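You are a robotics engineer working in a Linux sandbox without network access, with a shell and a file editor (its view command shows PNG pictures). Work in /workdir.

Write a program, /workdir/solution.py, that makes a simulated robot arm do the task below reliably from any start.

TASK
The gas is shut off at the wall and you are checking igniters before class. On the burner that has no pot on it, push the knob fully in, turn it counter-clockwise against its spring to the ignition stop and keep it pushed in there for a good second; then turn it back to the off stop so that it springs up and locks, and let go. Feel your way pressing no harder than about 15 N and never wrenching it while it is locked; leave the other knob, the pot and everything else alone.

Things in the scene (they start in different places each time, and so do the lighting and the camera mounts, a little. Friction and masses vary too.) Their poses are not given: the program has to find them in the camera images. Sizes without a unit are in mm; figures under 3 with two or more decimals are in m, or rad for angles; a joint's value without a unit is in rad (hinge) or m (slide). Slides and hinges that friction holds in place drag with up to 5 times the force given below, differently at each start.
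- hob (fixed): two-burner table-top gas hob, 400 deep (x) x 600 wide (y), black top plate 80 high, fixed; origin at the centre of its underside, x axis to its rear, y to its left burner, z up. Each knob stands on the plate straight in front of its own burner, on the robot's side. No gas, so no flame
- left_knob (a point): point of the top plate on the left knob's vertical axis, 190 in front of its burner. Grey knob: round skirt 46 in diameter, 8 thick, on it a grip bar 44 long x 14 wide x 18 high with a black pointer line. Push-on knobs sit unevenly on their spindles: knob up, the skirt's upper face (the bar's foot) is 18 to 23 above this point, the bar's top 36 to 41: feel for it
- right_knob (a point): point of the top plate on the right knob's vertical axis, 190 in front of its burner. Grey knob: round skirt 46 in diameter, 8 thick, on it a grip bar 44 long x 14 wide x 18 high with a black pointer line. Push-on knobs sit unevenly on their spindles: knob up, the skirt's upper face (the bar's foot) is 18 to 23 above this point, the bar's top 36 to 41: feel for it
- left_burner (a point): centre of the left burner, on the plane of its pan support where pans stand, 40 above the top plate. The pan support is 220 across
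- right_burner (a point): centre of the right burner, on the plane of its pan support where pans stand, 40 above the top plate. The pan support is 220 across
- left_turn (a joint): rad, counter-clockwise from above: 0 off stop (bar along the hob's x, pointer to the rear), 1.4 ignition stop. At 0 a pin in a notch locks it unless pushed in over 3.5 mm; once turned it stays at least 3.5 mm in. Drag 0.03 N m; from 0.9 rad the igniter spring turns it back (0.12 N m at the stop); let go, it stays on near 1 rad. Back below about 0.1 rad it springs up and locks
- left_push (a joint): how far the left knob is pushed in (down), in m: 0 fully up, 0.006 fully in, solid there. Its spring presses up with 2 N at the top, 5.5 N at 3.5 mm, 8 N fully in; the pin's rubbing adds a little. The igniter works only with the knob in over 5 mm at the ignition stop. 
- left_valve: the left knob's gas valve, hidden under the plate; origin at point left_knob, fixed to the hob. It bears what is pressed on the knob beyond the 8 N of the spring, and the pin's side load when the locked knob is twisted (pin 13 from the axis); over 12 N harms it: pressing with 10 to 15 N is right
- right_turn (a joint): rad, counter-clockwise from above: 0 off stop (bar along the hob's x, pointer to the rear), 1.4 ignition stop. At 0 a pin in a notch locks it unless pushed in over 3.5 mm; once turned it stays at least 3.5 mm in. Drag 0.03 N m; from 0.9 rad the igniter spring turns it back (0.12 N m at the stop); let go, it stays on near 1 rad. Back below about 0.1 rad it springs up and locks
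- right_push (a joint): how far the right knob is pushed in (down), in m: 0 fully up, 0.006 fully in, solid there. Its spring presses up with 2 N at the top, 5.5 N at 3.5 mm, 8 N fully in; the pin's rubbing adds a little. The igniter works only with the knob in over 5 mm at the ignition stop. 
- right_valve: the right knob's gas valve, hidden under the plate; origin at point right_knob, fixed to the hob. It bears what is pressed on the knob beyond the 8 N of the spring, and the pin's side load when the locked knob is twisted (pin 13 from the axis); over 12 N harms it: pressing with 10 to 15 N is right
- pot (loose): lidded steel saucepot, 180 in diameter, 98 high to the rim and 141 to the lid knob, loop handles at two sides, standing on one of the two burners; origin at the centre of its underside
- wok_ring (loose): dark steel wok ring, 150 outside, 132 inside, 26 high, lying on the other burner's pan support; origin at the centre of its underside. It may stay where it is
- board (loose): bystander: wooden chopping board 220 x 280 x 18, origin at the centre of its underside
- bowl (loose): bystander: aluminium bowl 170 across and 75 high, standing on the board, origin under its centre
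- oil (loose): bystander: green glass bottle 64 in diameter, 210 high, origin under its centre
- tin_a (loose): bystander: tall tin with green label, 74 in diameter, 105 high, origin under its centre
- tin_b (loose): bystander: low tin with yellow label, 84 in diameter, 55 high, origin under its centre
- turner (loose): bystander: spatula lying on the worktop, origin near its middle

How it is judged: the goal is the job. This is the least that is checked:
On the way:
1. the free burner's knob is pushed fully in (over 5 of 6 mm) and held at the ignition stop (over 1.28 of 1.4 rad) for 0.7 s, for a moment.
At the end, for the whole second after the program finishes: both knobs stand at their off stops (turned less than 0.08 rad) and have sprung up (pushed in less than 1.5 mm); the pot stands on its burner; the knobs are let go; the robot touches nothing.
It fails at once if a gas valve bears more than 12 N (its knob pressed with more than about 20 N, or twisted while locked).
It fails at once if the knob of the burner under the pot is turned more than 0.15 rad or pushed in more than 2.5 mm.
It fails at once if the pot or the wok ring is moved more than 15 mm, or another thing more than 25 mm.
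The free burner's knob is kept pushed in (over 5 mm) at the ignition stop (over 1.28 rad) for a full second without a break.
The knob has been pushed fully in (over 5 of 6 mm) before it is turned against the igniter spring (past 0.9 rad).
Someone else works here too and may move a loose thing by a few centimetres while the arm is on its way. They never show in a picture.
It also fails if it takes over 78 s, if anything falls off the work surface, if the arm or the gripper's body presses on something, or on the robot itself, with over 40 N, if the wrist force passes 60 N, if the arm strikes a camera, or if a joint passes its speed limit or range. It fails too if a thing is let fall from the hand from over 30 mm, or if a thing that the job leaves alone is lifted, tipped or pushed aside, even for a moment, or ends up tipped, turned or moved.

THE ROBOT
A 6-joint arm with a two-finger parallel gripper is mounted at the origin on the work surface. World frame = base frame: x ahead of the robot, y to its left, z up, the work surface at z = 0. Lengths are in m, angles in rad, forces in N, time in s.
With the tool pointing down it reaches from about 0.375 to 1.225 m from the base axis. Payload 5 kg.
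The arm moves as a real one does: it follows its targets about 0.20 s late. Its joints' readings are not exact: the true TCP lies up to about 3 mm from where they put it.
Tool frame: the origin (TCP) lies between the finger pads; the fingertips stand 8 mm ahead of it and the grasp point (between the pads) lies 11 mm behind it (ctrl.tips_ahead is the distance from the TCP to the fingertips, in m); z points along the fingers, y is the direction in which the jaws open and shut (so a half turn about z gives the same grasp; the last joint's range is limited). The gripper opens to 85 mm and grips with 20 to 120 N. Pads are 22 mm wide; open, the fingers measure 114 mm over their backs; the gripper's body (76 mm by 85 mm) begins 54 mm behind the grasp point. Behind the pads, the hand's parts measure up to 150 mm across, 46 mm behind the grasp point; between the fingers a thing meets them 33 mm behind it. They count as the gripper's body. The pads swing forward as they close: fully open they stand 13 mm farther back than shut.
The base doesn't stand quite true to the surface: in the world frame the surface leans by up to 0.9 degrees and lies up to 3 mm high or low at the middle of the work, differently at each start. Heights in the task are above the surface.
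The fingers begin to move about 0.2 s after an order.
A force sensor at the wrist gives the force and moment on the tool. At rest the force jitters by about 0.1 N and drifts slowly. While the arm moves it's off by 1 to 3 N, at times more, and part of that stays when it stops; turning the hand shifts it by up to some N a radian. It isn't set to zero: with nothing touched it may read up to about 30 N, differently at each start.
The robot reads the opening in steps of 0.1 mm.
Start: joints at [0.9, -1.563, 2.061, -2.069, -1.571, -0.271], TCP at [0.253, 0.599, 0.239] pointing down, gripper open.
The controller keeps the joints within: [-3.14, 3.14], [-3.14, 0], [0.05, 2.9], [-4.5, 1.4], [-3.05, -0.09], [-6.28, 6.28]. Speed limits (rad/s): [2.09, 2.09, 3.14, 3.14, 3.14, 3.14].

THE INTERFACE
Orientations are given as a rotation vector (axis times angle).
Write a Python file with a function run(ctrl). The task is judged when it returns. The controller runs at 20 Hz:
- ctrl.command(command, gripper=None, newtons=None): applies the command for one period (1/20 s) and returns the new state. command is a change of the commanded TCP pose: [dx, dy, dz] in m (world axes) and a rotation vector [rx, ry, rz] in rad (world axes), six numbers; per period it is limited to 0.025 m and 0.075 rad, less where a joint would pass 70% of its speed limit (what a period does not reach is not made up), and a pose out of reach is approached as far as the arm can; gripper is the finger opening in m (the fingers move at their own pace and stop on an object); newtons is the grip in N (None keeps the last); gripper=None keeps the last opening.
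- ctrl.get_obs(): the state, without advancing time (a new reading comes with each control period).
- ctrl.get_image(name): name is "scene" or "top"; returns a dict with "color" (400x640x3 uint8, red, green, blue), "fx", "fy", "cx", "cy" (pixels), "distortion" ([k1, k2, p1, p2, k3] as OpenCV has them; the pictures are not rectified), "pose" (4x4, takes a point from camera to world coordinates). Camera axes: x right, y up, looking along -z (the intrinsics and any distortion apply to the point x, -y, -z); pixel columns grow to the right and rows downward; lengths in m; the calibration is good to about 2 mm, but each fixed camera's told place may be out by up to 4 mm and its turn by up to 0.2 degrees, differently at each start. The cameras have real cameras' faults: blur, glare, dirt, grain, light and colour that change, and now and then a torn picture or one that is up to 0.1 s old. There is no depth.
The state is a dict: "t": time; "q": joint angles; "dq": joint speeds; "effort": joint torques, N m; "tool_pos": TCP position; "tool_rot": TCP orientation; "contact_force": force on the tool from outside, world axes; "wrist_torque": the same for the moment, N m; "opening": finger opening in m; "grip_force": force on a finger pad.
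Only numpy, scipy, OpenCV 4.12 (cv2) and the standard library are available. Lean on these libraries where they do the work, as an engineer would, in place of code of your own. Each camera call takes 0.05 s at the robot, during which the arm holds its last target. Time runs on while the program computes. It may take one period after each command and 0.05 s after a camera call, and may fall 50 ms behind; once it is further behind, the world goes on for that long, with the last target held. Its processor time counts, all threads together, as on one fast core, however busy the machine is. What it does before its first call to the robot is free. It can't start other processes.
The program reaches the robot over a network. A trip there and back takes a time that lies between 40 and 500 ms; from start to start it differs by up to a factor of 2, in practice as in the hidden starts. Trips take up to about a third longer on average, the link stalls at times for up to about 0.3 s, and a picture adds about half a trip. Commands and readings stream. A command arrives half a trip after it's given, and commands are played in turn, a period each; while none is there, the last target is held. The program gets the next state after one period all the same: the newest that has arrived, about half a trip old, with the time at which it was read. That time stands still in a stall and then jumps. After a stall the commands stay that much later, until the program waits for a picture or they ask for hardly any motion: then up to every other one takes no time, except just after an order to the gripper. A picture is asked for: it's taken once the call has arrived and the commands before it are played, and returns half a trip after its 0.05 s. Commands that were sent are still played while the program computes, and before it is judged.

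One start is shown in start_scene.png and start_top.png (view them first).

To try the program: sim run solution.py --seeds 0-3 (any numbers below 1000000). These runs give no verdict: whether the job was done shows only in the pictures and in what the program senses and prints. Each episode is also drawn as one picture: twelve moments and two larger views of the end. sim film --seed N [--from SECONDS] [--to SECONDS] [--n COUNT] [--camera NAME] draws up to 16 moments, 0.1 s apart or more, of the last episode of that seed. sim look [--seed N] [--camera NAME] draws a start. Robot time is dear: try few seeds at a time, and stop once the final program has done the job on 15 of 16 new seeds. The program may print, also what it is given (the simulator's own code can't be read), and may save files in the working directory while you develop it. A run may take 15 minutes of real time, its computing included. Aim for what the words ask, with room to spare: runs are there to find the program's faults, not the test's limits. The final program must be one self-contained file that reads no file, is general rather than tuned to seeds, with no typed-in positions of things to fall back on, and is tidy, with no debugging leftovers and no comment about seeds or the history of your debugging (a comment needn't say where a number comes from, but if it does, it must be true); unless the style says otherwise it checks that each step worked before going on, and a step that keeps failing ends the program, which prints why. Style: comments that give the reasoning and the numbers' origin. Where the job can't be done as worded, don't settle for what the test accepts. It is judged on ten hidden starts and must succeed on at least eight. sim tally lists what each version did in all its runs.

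View /workdir/start_scene.png

View /workdir/start_top.png

```bash
cd /workdir; ls -la; sim --help; sim run --help; sim look --help; sim film --help; nproc; python3 -c "import matplotlib; print(1)"
```

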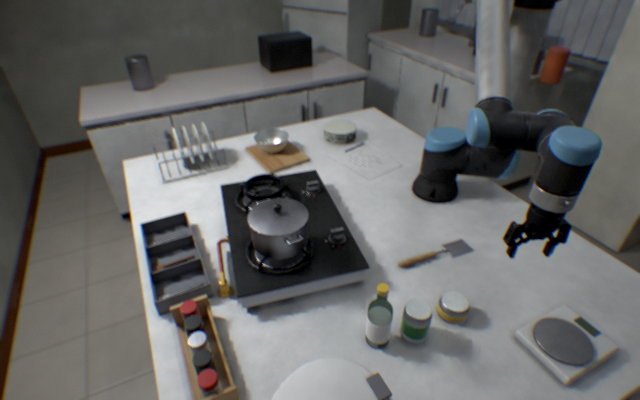

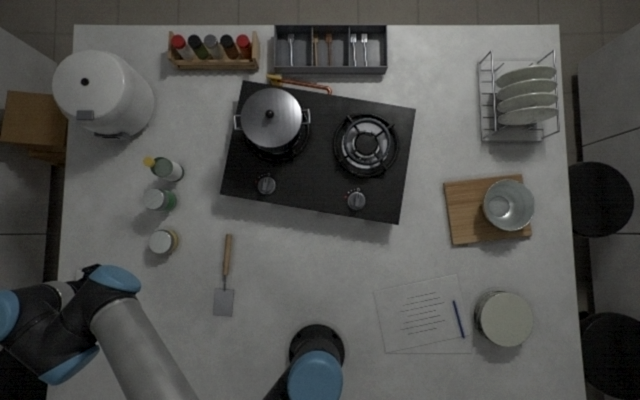

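```text
total 628
drwxr-xr-x  3 agent agent   4096 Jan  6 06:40 .
drwxr-xr-x 23 root  root    4096 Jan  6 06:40 ..
drwxr-xr-x  2 agent agent   4096 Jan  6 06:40 pics
-rw-r--r--  1 agent agent 331851 Jan  1  1970 start_scene.png
-rw-r--r--  1 agent agent 292894 Jan  1  1970 start_top.png
usage: sim [-h] {run,look,film,tally} ...

positional arguments:
  {run,look,film,tally}

options:
  -h, --help            show this help message and exit
usage: sim run [-h] [--seeds SEEDS] [--film] program

positional arguments:
  program

options:
  -h, --help     show this help message and exit
  --seeds SEEDS
  --film
usage: sim look [-h] [--seed SEED] [--camera CAMERA]

options:
  -h, --help       show this help message and exit
  --seed SEED
  --camera CAMERA
usage: sim film [-h] [--seed SEED] [--from START] [--to STOP] [--n N]
                [--camera CAMERA]

options:
  -h, --help       show this help message and exit
  --seed SEED
  --from START
  --to STOP
  --n N
  --camera CAMERA
4
Traceback (most recent call last):
  File "<string>", line 1, in <module>
    import matplotlib; print(1)
    ^^^^^^^^^^^^^^^^^
ModuleNotFoundError: No module named 'matplotlib'
```

```bash
cd /workdir; mkdir -p data; sim look --seed 1; ls pics; cat > grab.py <<'E'
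import numpy as np, pickle, time, os
def run(ctrl):
    o=ctrl.get_obs(); print(o, ctrl.tips_ahead, [a for a in dir(ctrl) if a[0]!='_'])
    d={'top':[], 'scene':[]}
    for i in range(4):
        for n in d:
            d[n].append(ctrl.get_image(n)); print(n,ctrl.get_obs()['t'])
    for n in d: print({k:v for k,v in d[n][0].items() if k!='color'})
    k=len(os.listdir('data'))
    pickle.dump(d,open('data/g%d_%d.pkl'%(k,int(abs(d['top'][0]['pose'][0,3])*1e6)),'wb'))
E
sim run grab.py --seeds 0-1; ls data pics
```

```text
picture: /workdir/pics/look_1.png
look_1.png
seed 0: ran (3.03 s)
  peaks (forces smoothed over 0.04 s; joint_speed as a share of its limit): {'wrist_N': 0.03, 'joint_speed': 0.0}
  printed:
    {'t': 0.0, 'q': array([ 0.89998584, -1.56330767,  2.06122712, -2.06879476, -1.57079942,
           -0.27103708]), 'dq': array([ 1.26635117e-03, -7.11498512e-04, -2.98236152e-03, -9.69544286e-05,
           -2.62341316e-03,  2.03212880e-04]), 'effort': array([-2.10986444e-02, -4.25659441e+01, -4.13329797e+01, -4.11939366e+00,
           -9.54313665e-03,  4.85280951e-03]), 'tool_pos': array([0.25301272, 0.59873868, 0.23933346]), 'tool_rot': array([-2.61827824e+00, -1.73611303e+00, -1.19478690e-04]), 'contact_force': array([  4.26304746,   8.24842851, -13.8196163 ]), 'wrist_torque': array([ 0.19625827, -0.25062612, -0.08774961]), 'grip_force': 0.0, 'opening': 0.085392} 0.008 ['MotionError', 'command', 'get_image', 'get_obs', 'tips_ahead']
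    top 0.1667
    scene 0.3833
    top 0.5917
    scene 0.8
    top 1.0333
    scene 1.25
    top 1.4583
    scene 1.675
    {'fx': 355.1333333333333, 'fy': 355.1333333333333, 'cx': 319.5, 'cy': 199.5, 'distortion': array([-0.05,  0.06,  0.  ,  0.  ,  0.  ]), 'pose': array([[-0.00593003,  0.99661253, -0.0820262 ,  0.41802783],
           [-0.99996406, -0.00640695, -0.00555231, -0.03433777],
           [-0.00605904,  0.08199032,  0.99661471,  1.23442716],
           [ 0.        ,  0.        ,  0.        ,  1.        ]])}
    {'fx': 383.9555555555556, 'fy': 384.07222222222225, 'cx': 321.6166666666666, 'cy': 199.9611111111111, 'distortion': array([0., 0., 0., 0., 0.]), 'pose': array([[-0.88898471, -0.27376031,  0.36709873,  1.02141022],
           [ 0.45780003, -0.55088388,  0.69781523,  0.98595087],
           [ 0.01119466,  0.78840487,  0.61505482,  0.96699894],
           [ 0.        ,  0.        ,  0.        ,  1.        ]])}
seed 1: ran (2.65 s)
  peaks (forces smoothed over 0.04 s; joint_speed as a share of its limit): {'wrist_N': 0.03, 'joint_speed': 0.0}
  printed:
    {'t': 0.0, 'q': array([ 0.90000294, -1.56329194,  2.06120309, -2.06881172, -1.57079465,
           -0.27099139]), 'dq': array([-0.00017694,  0.00061817, -0.00183679, -0.00020796,  0.00268437,
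            0.00222577]), 'effort': array([-6.70029836e-01, -4.14799527e+01, -4.16551305e+01, -4.14779715e+00,
           -3.26686010e-03,  1.15681402e-02]), 'tool_pos': array([0.25301325, 0.59875875, 0.23934058]), 'tool_rot': array([-2.61829276e+00, -1.73606878e+00, -1.54884461e-04]), 'contact_force': array([ 1.24348163, -7.82435937, -3.56251977]), 'wrist_torque': array([-0.07343277,  0.03958482, -0.09422   ]), 'grip_force': 0.0, 'opening': 0.085392} 0.008 ['MotionError', 'command', 'get_image', 'get_obs', 'tips_ahead']
    top 0.125
    scene 0.2917
    top 0.45
    scene 0.6333
    top 0.7917
    scene 0.95
    top 1.1417
    scene 1.3083
    {'fx': 355.1333333333333, 'fy': 355.1333333333333, 'cx': 319.5, 'cy': 199.5, 'distortion': array([-0.05,  0.06,  0.  ,  0.  ,  0.  ]), 'pose': array([[-2.01985311e-02,  9.96635445e-01, -7.94343113e-02,
             4.18270386e-01],
           [-9.99795978e-01, -2.01466380e-02,  1.45474514e-03,
            -1.31813994e-02],
           [-1.50483747e-04,  7.94474887e-02,  9.96839041e-01,
             1.25552948e+00],
           [ 0.00000000e+00,  0.00000000e+00,  0.00000000e+00,
             1.00000000e+00]])}
    {'fx': 383.9555555555556, 'fy': 384.07222222222225, 'cx': 321.6166666666666, 'cy': 199.9611111111111, 'distortion': array([0., 0., 0., 0., 0.]), 'pose': array([[-0.88247296, -0.27003995,  0.38512323,  1.03445158],
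           [ 0.4700812 , -0.53467697,  0.70224226,  0.97274331],
           [ 0.01628306,  0.800749  ,  0.59877868,  0.91214769],
           [ 0.        ,  0.        ,  0.        ,  1.        ]])}
2 run
data:
g0_418270.pkl
g1_418027.pkl

pics:
look_1.png
```

```bash
cd /workdir; sed -i 's/print(o, .*//; s/; print(n,ctrl.*//; /for n in d: print/d' grab.py; sed -i 's/o=ctrl.get_obs(); /pass/' grab.py; cat grab.py; sim run grab.py --seeds 2-11 | grep -c ran; ls data; cat > view.py <<'E'
import numpy as np, pickle, glob, cv2
fs=sorted(glob.glob('data/g*.pkl'))
for n in ['top','scene']:
    ims=[pickle.load(open(f,'rb'))[n][0]['color'][:,:,::-1] for f in fs]
    cv2.imwrite(f'pics/all_{n}.png',np.vstack([np.hstack(ims[i:i+3]) for i in range(0,12,3)]))
E
python3 view.py
```

View /workdir/pics/all_top.png

View /workdir/pics/all_scene.png

```text
import numpy as np, pickle, time, os
def run(ctrl):
    pass
    d={'top':[], 'scene':[]}
    for i in range(4):
        for n in d:
            d[n].append(ctrl.get_image(n))
    k=len(os.listdir('data'))
    pickle.dump(d,open('data/g%d_%d.pkl'%(k,int(abs(d['top'][0]['pose'][0,3])*1e6)),'wb'))
10
g0_418270.pkl
g10_402332.pkl
g11_451199.pkl
g1_418027.pkl
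g2_411936.pkl
g3_409033.pkl
g4_414437.pkl
g5_406899.pkl
g6_391273.pkl
g7_440153.pkl
g8_452988.pkl
g9_423427.pkl
```

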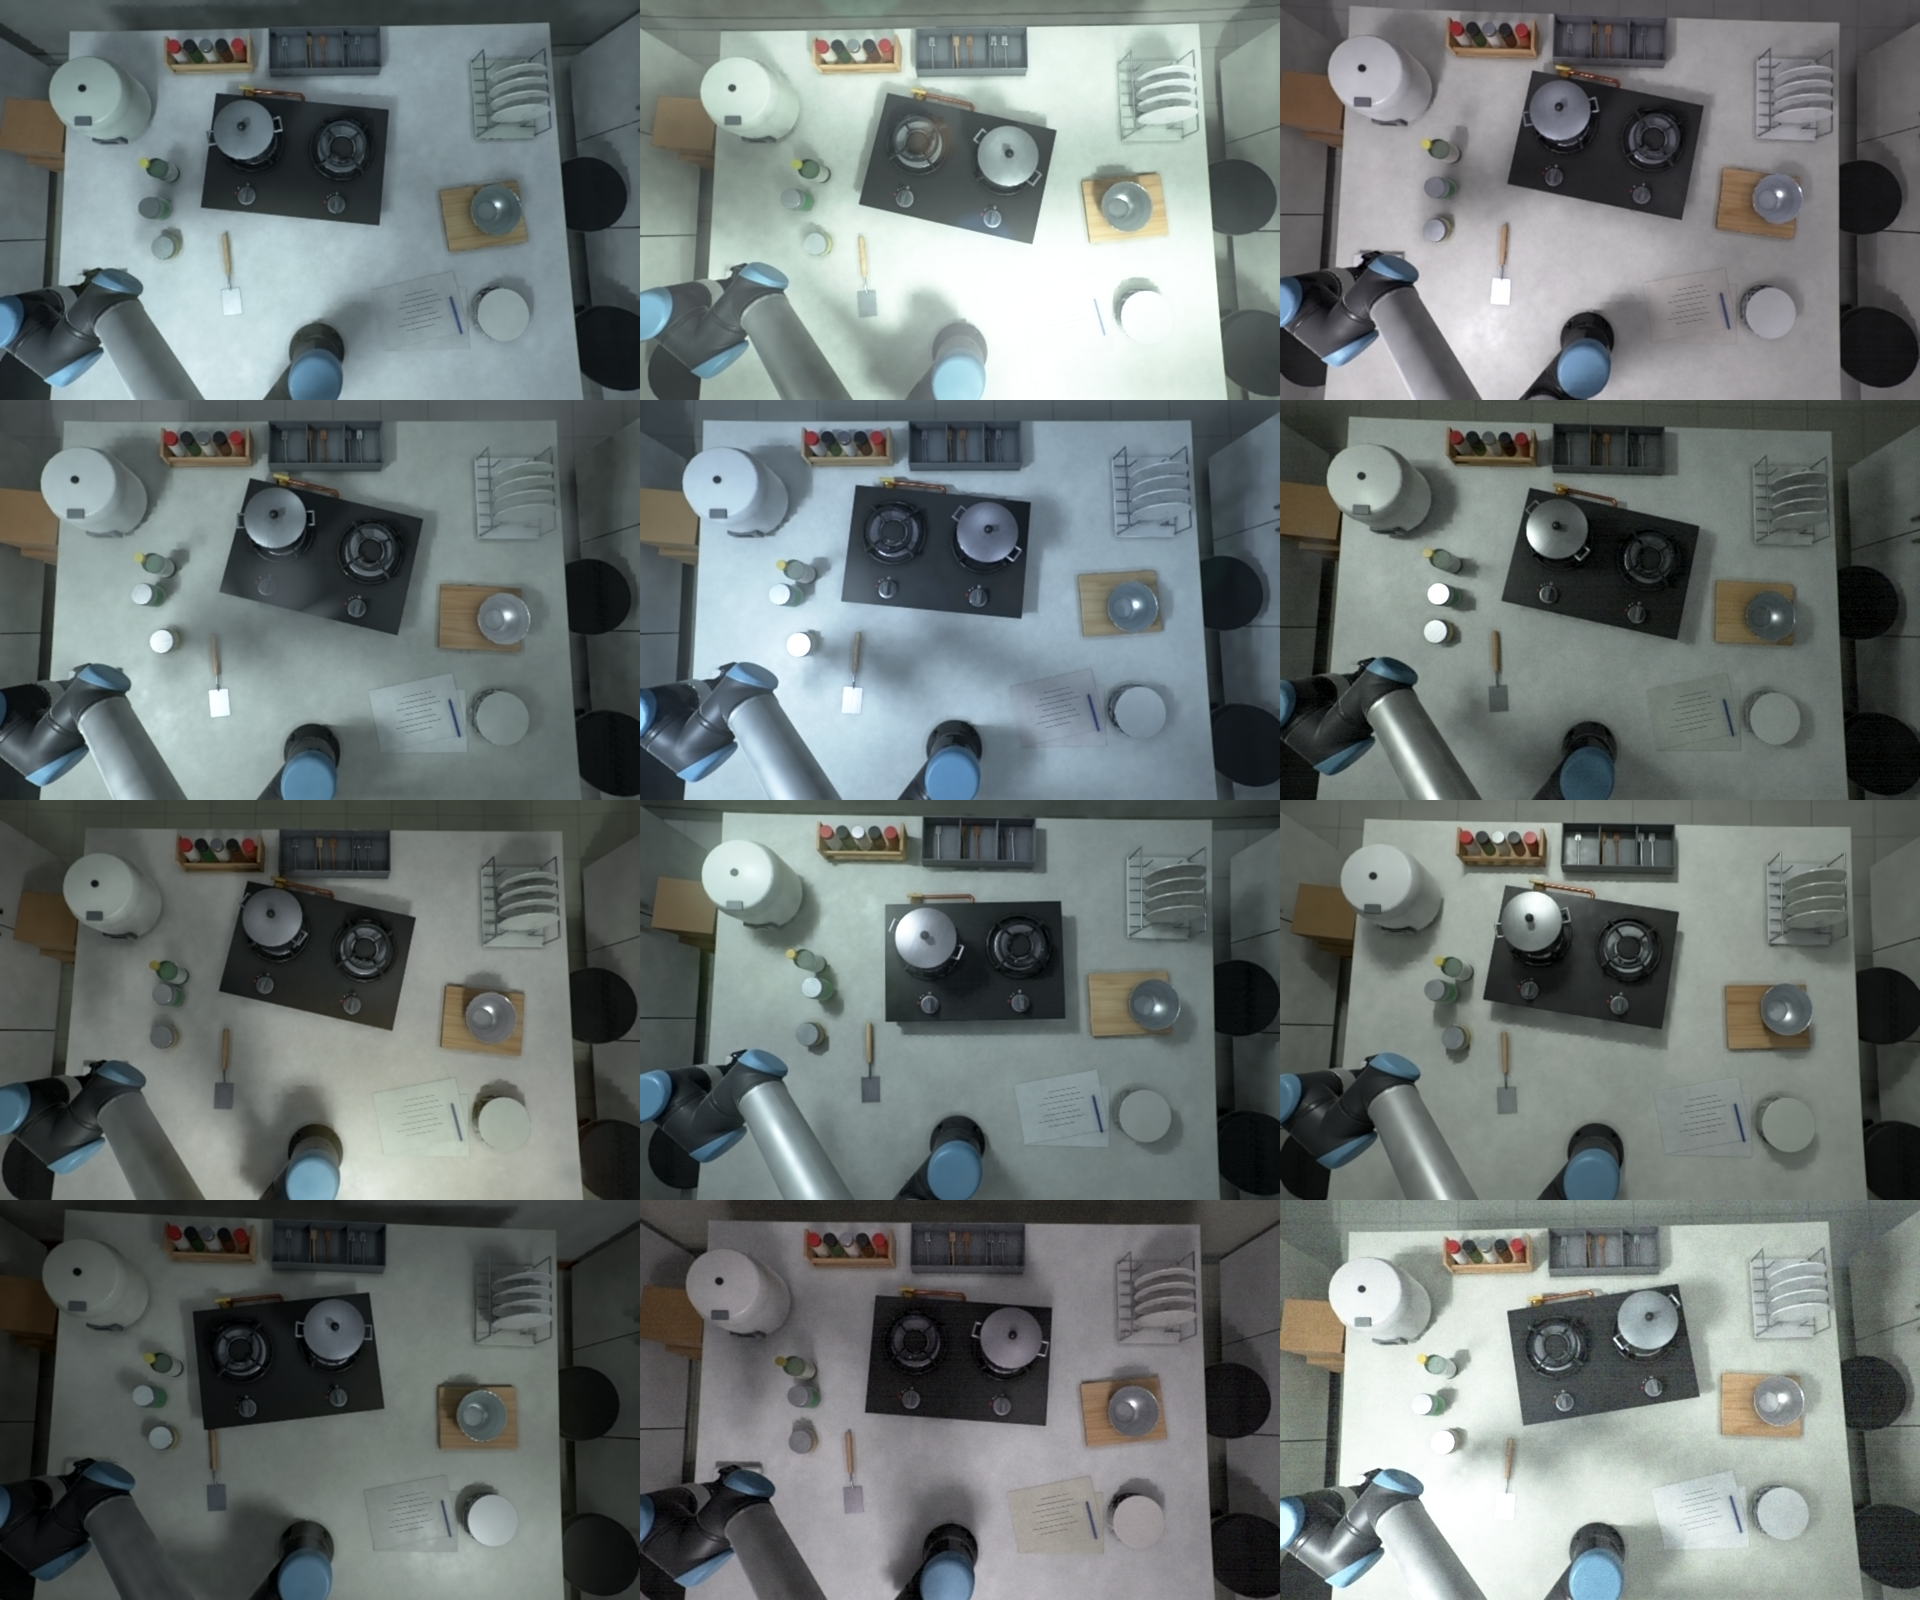

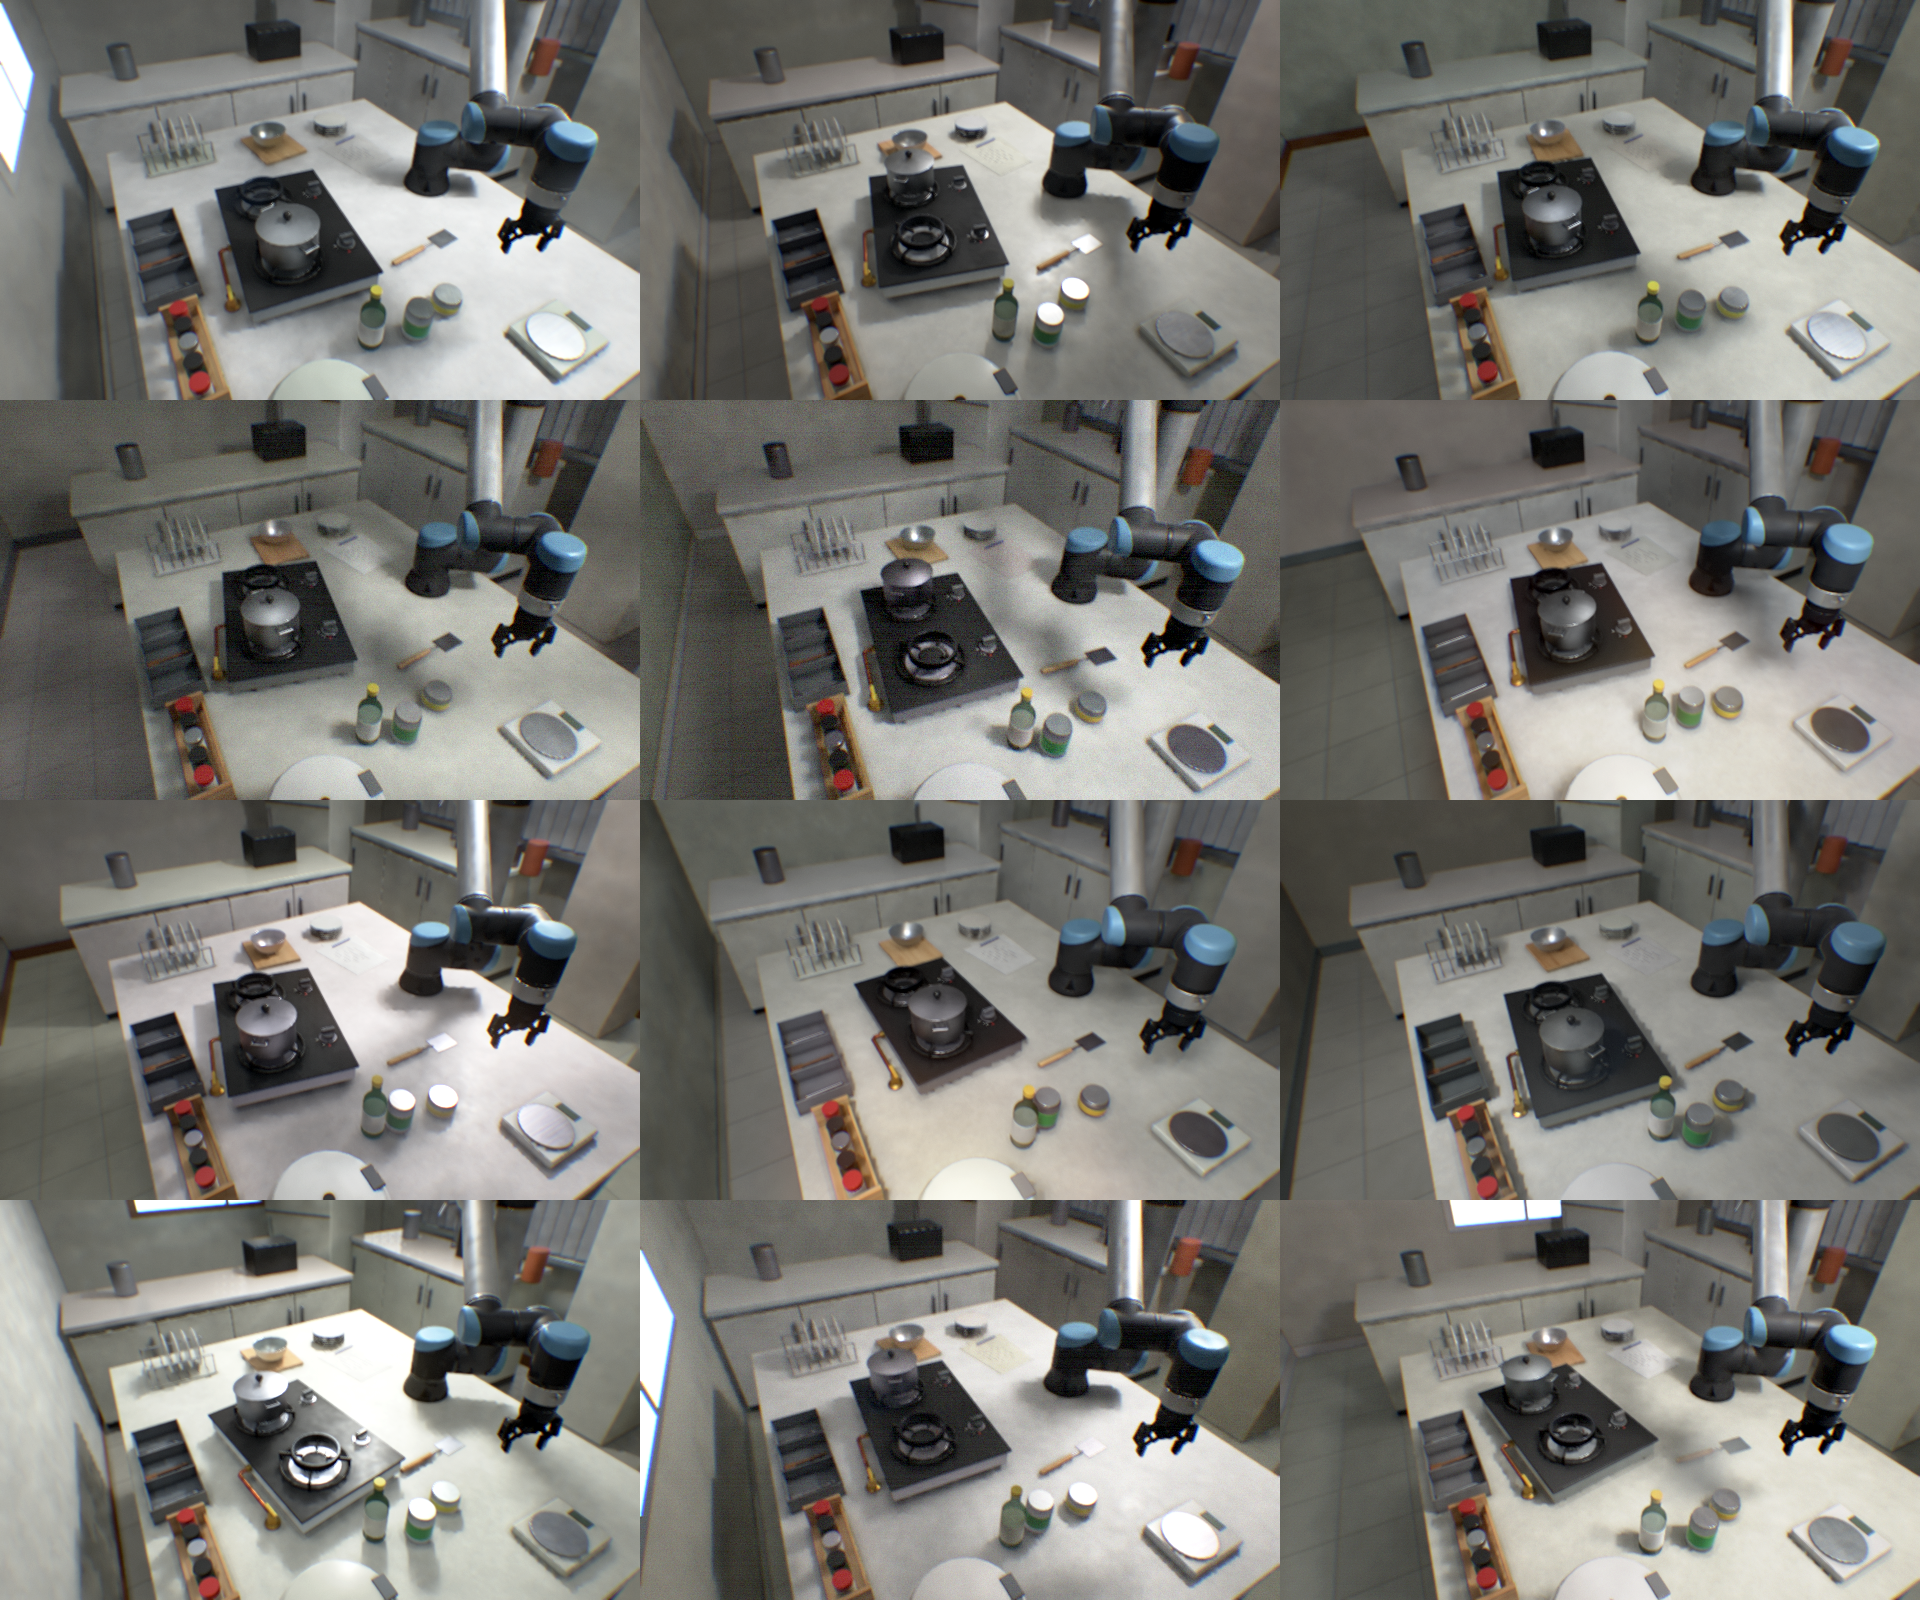

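```bash
cd /workdir; cat > vis.py <<'E'
import numpy as np, cv2
from scipy.ndimage import map_coordinates
from scipy.optimize import least_squares
HOB_DEPTH,HOB_WIDTH,PLATE_Z=0.4,0.6,0.08
def project(cam, pts):
    pts=np.asarray(pts,float)
    c=(pts-cam['pose'][:3,3])@cam['pose'][:3,:3]
    x,y=c[...,0]/-c[...,2], c[...,1]/c[...,2]
    k1,k2,p1,p2,k3=cam['distortion']
    r2=x*x+y*y
    s=1+r2*(k1+r2*(k2+r2*k3))
    return (cam['fx']*(x*s+2*p1*x*y+p2*(r2+2*x*x))+cam['cx'],
            cam['fy']*(y*s+p1*(r2+2*y*y)+2*p2*x*y)+cam['cy'])
def to_world(hob,x,y,z):
    c,s=np.cos(hob[2]),np.sin(hob[2])
    return np.stack(np.broadcast_arrays(hob[0]+c*x-s*y,hob[1]+s*x+c*y,z),-1)
def sample(cam,pts):
    u,v=project(cam,pts)
    return map_coordinates(cam['grey'],[v,u],order=1,mode='nearest')
def coarse(cam):
    cell=0.005
    xs=np.arange(0.15,1.15,cell); ys=np.arange(-0.7,0.7,cell)
    plan=np.log(sample(cam,to_world((0,0,0),xs[:,None],ys[None],PLATE_Z))+10).astype(np.float32)
    k=np.arange(-80,81)*cell
    best=(-np.inf,None)
    for yaw in np.radians(np.arange(-40,41,2)):
        c,s=np.cos(yaw),np.sin(yaw)
        d=np.maximum(abs(c*k[:,None]+s*k)-HOB_DEPTH/2,abs(-s*k[:,None]+c*k)-HOB_WIDTH/2)
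        out,ins=(d>0)&(d<0.02),(d<0)&(d>-0.02)
        score=cv2.filter2D(plan,-1,(out/out.sum()-ins/ins.sum()).astype(np.float32))
        i,j=np.unravel_index(score.argmax(),score.shape)
        if score[i,j]>best[0]: best=(score[i,j],np.array([xs[i],ys[j],yaw]))
    return best
def refine(cam,hob):
    half=np.array([HOB_DEPTH,HOB_WIDTH])/2
    n=[];b=[]
    for ax in (0,1):
        for sg in (-1,1):
            for t in np.linspace(-.93,.93,40):
                nn=np.zeros(2);nn[ax]=sg; p=nn*half; p[1-ax]=t*half[1-ax]; n.append(nn);b.append(p)
    n=np.array(n);b=np.array(b)
    off=np.arange(-0.012,0.01201,0.0005)
    for it in range(2):
        p=b[:,None]+off[None,:,None]*n[:,None]
        prof=sample(cam,to_world(hob,p[...,0],p[...,1],PLATE_Z))
        g=prof[:,6:]-prof[:,:-6]
        w=np.clip(g-0.6*g.max(1,keepdims=True),0,None)+1e-9
        e=(w*off[3:-3]).sum(1)/w.sum(1)
        pts=b+e[:,None]*n
        W=to_world(hob,pts[:,0],pts[:,1],PLATE_Z)[:,:2]
        def res(h):
            c,s=np.cos(h[2]),np.sin(h[2])
            l=(W-h[:2])@np.array([[c,-s],[s,c]])
            return ((l-b)*n).sum(1)-abs(n)@h[3:5]
        r=least_squares(res,np.r_[hob[:3],0,0],loss='cauchy',f_scale=0.001)
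        hob=r.x
    return hob,(abs(r.fun)<0.0015).reshape(4,-1).mean(1)
def stack(ims):
    cam=dict(ims[0]); cam['color']=np.median([i['color'] for i in ims],0).astype(np.float32); cam['grey']=cam['color'].mean(2); return cam
if __name__=='__main__':
    import glob,pickle,time
    T=[];K=[];S=[]
    for f in sorted(glob.glob('data/g*.pkl')):
        d=pickle.load(open(f,'rb')); cam=stack(d['top']); sc_=stack(d['scene'])
        t=time.time();sc,h=coarse(cam); h,inl=refine(cam,h)
        print(f,round(sc,2),h.round(4),inl,round(time.time()-t,2))
        def img(cam,xs,ys,z):
            u,v=project(cam,to_world(h,xs[:,None],ys[None],z))
            return cv2.remap(cam['color'],u.astype('f4'),v.astype('f4'),cv2.INTER_CUBIC)[:,:,::-1]
        im=img(cam,np.arange(.22,-.22,-.001),np.arange(.32,-.32,-.001),.08); T.append(im)
        K.append(np.hstack([img(cam,-.135+np.arange(.05,-.05,-.0004),s*.15+np.arange(.05,-.05,-.0004),.11) for s in (1,-1)]))
    for nm,L in(('rect',T),('knobs',K)):
        cv2.imwrite(f'pics/{nm}.png',np.vstack([np.hstack(L[i:i+3]) for i in range(0,12,3)])*1.4)
    cv2.imwrite('pics/kmean.png',cv2.resize(np.mean(K,0)*2,None,fx=2,fy=2))
E
python3 vis.py
```

View /workdir/pics/rect.png

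View /workdir/pics/knobs.png

```text
data/g0_418270.pkl 0.75 [ 0.6551  0.0629 -0.1202 -0.0023 -0.0022] [1.    0.9   1.    0.875] 0.17
data/g10_402332.pkl 0.58 [ 6.225e-01 -4.000e-04 -2.339e-01 -1.100e-03 -1.900e-03] [1.    0.975 1.    1.   ] 0.17
data/g11_451199.pkl 0.8 [ 0.6775 -0.0481 -0.1801 -0.0019 -0.0017] [1.    0.95  1.    0.975] 0.17
data/g1_418027.pkl 0.65 [ 6.619e-01 -3.590e-02 -2.447e-01 -5.000e-04 -3.000e-04] [1.    1.    1.    0.875] 0.17
data/g2_411936.pkl 0.75 [ 0.6673  0.0492 -0.1107 -0.001  -0.0015] [1.    0.625 1.    1.   ] 0.16
data/g3_409033.pkl 0.94 [ 0.6405 -0.0317 -0.2054 -0.0008 -0.0009] [1.    0.975 1.    1.   ] 0.16
data/g4_414437.pkl 0.84 [ 6.737e-01  4.000e-04 -2.126e-01 -1.700e-03 -1.800e-03] [1.    0.95  1.    0.925] 0.18
data/g5_406899.pkl 0.65 [ 6.246e-01 -4.440e-02  4.050e-02 -1.000e-04 -9.000e-04] [1.   0.95 1.   1.  ] 0.17
data/g6_391273.pkl 0.65 [ 6.558e-01  6.200e-02 -1.369e-01 -1.000e-04 -2.000e-04] [1.    0.875 1.    0.925] 0.16
data/g7_440153.pkl 0.93 [ 0.6403  0.0763  0.1422 -0.0013 -0.0015] [1.    0.975 1.    1.   ] 0.17
data/g8_452988.pkl 0.93 [ 0.6514 -0.0267 -0.0606 -0.0013 -0.0011] [1.   0.95 1.   1.  ] 0.18
data/g9_423427.pkl 0.69 [ 0.6768 -0.0327  0.1378 -0.0018 -0.002 ] [1.    0.875 1.    1.   ] 0.23
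[ WARN:0@3.675] global loadsave.cpp:1063 imwrite_ Unsupported depth image for selected encoder is fallbacked to CV_8U.
```

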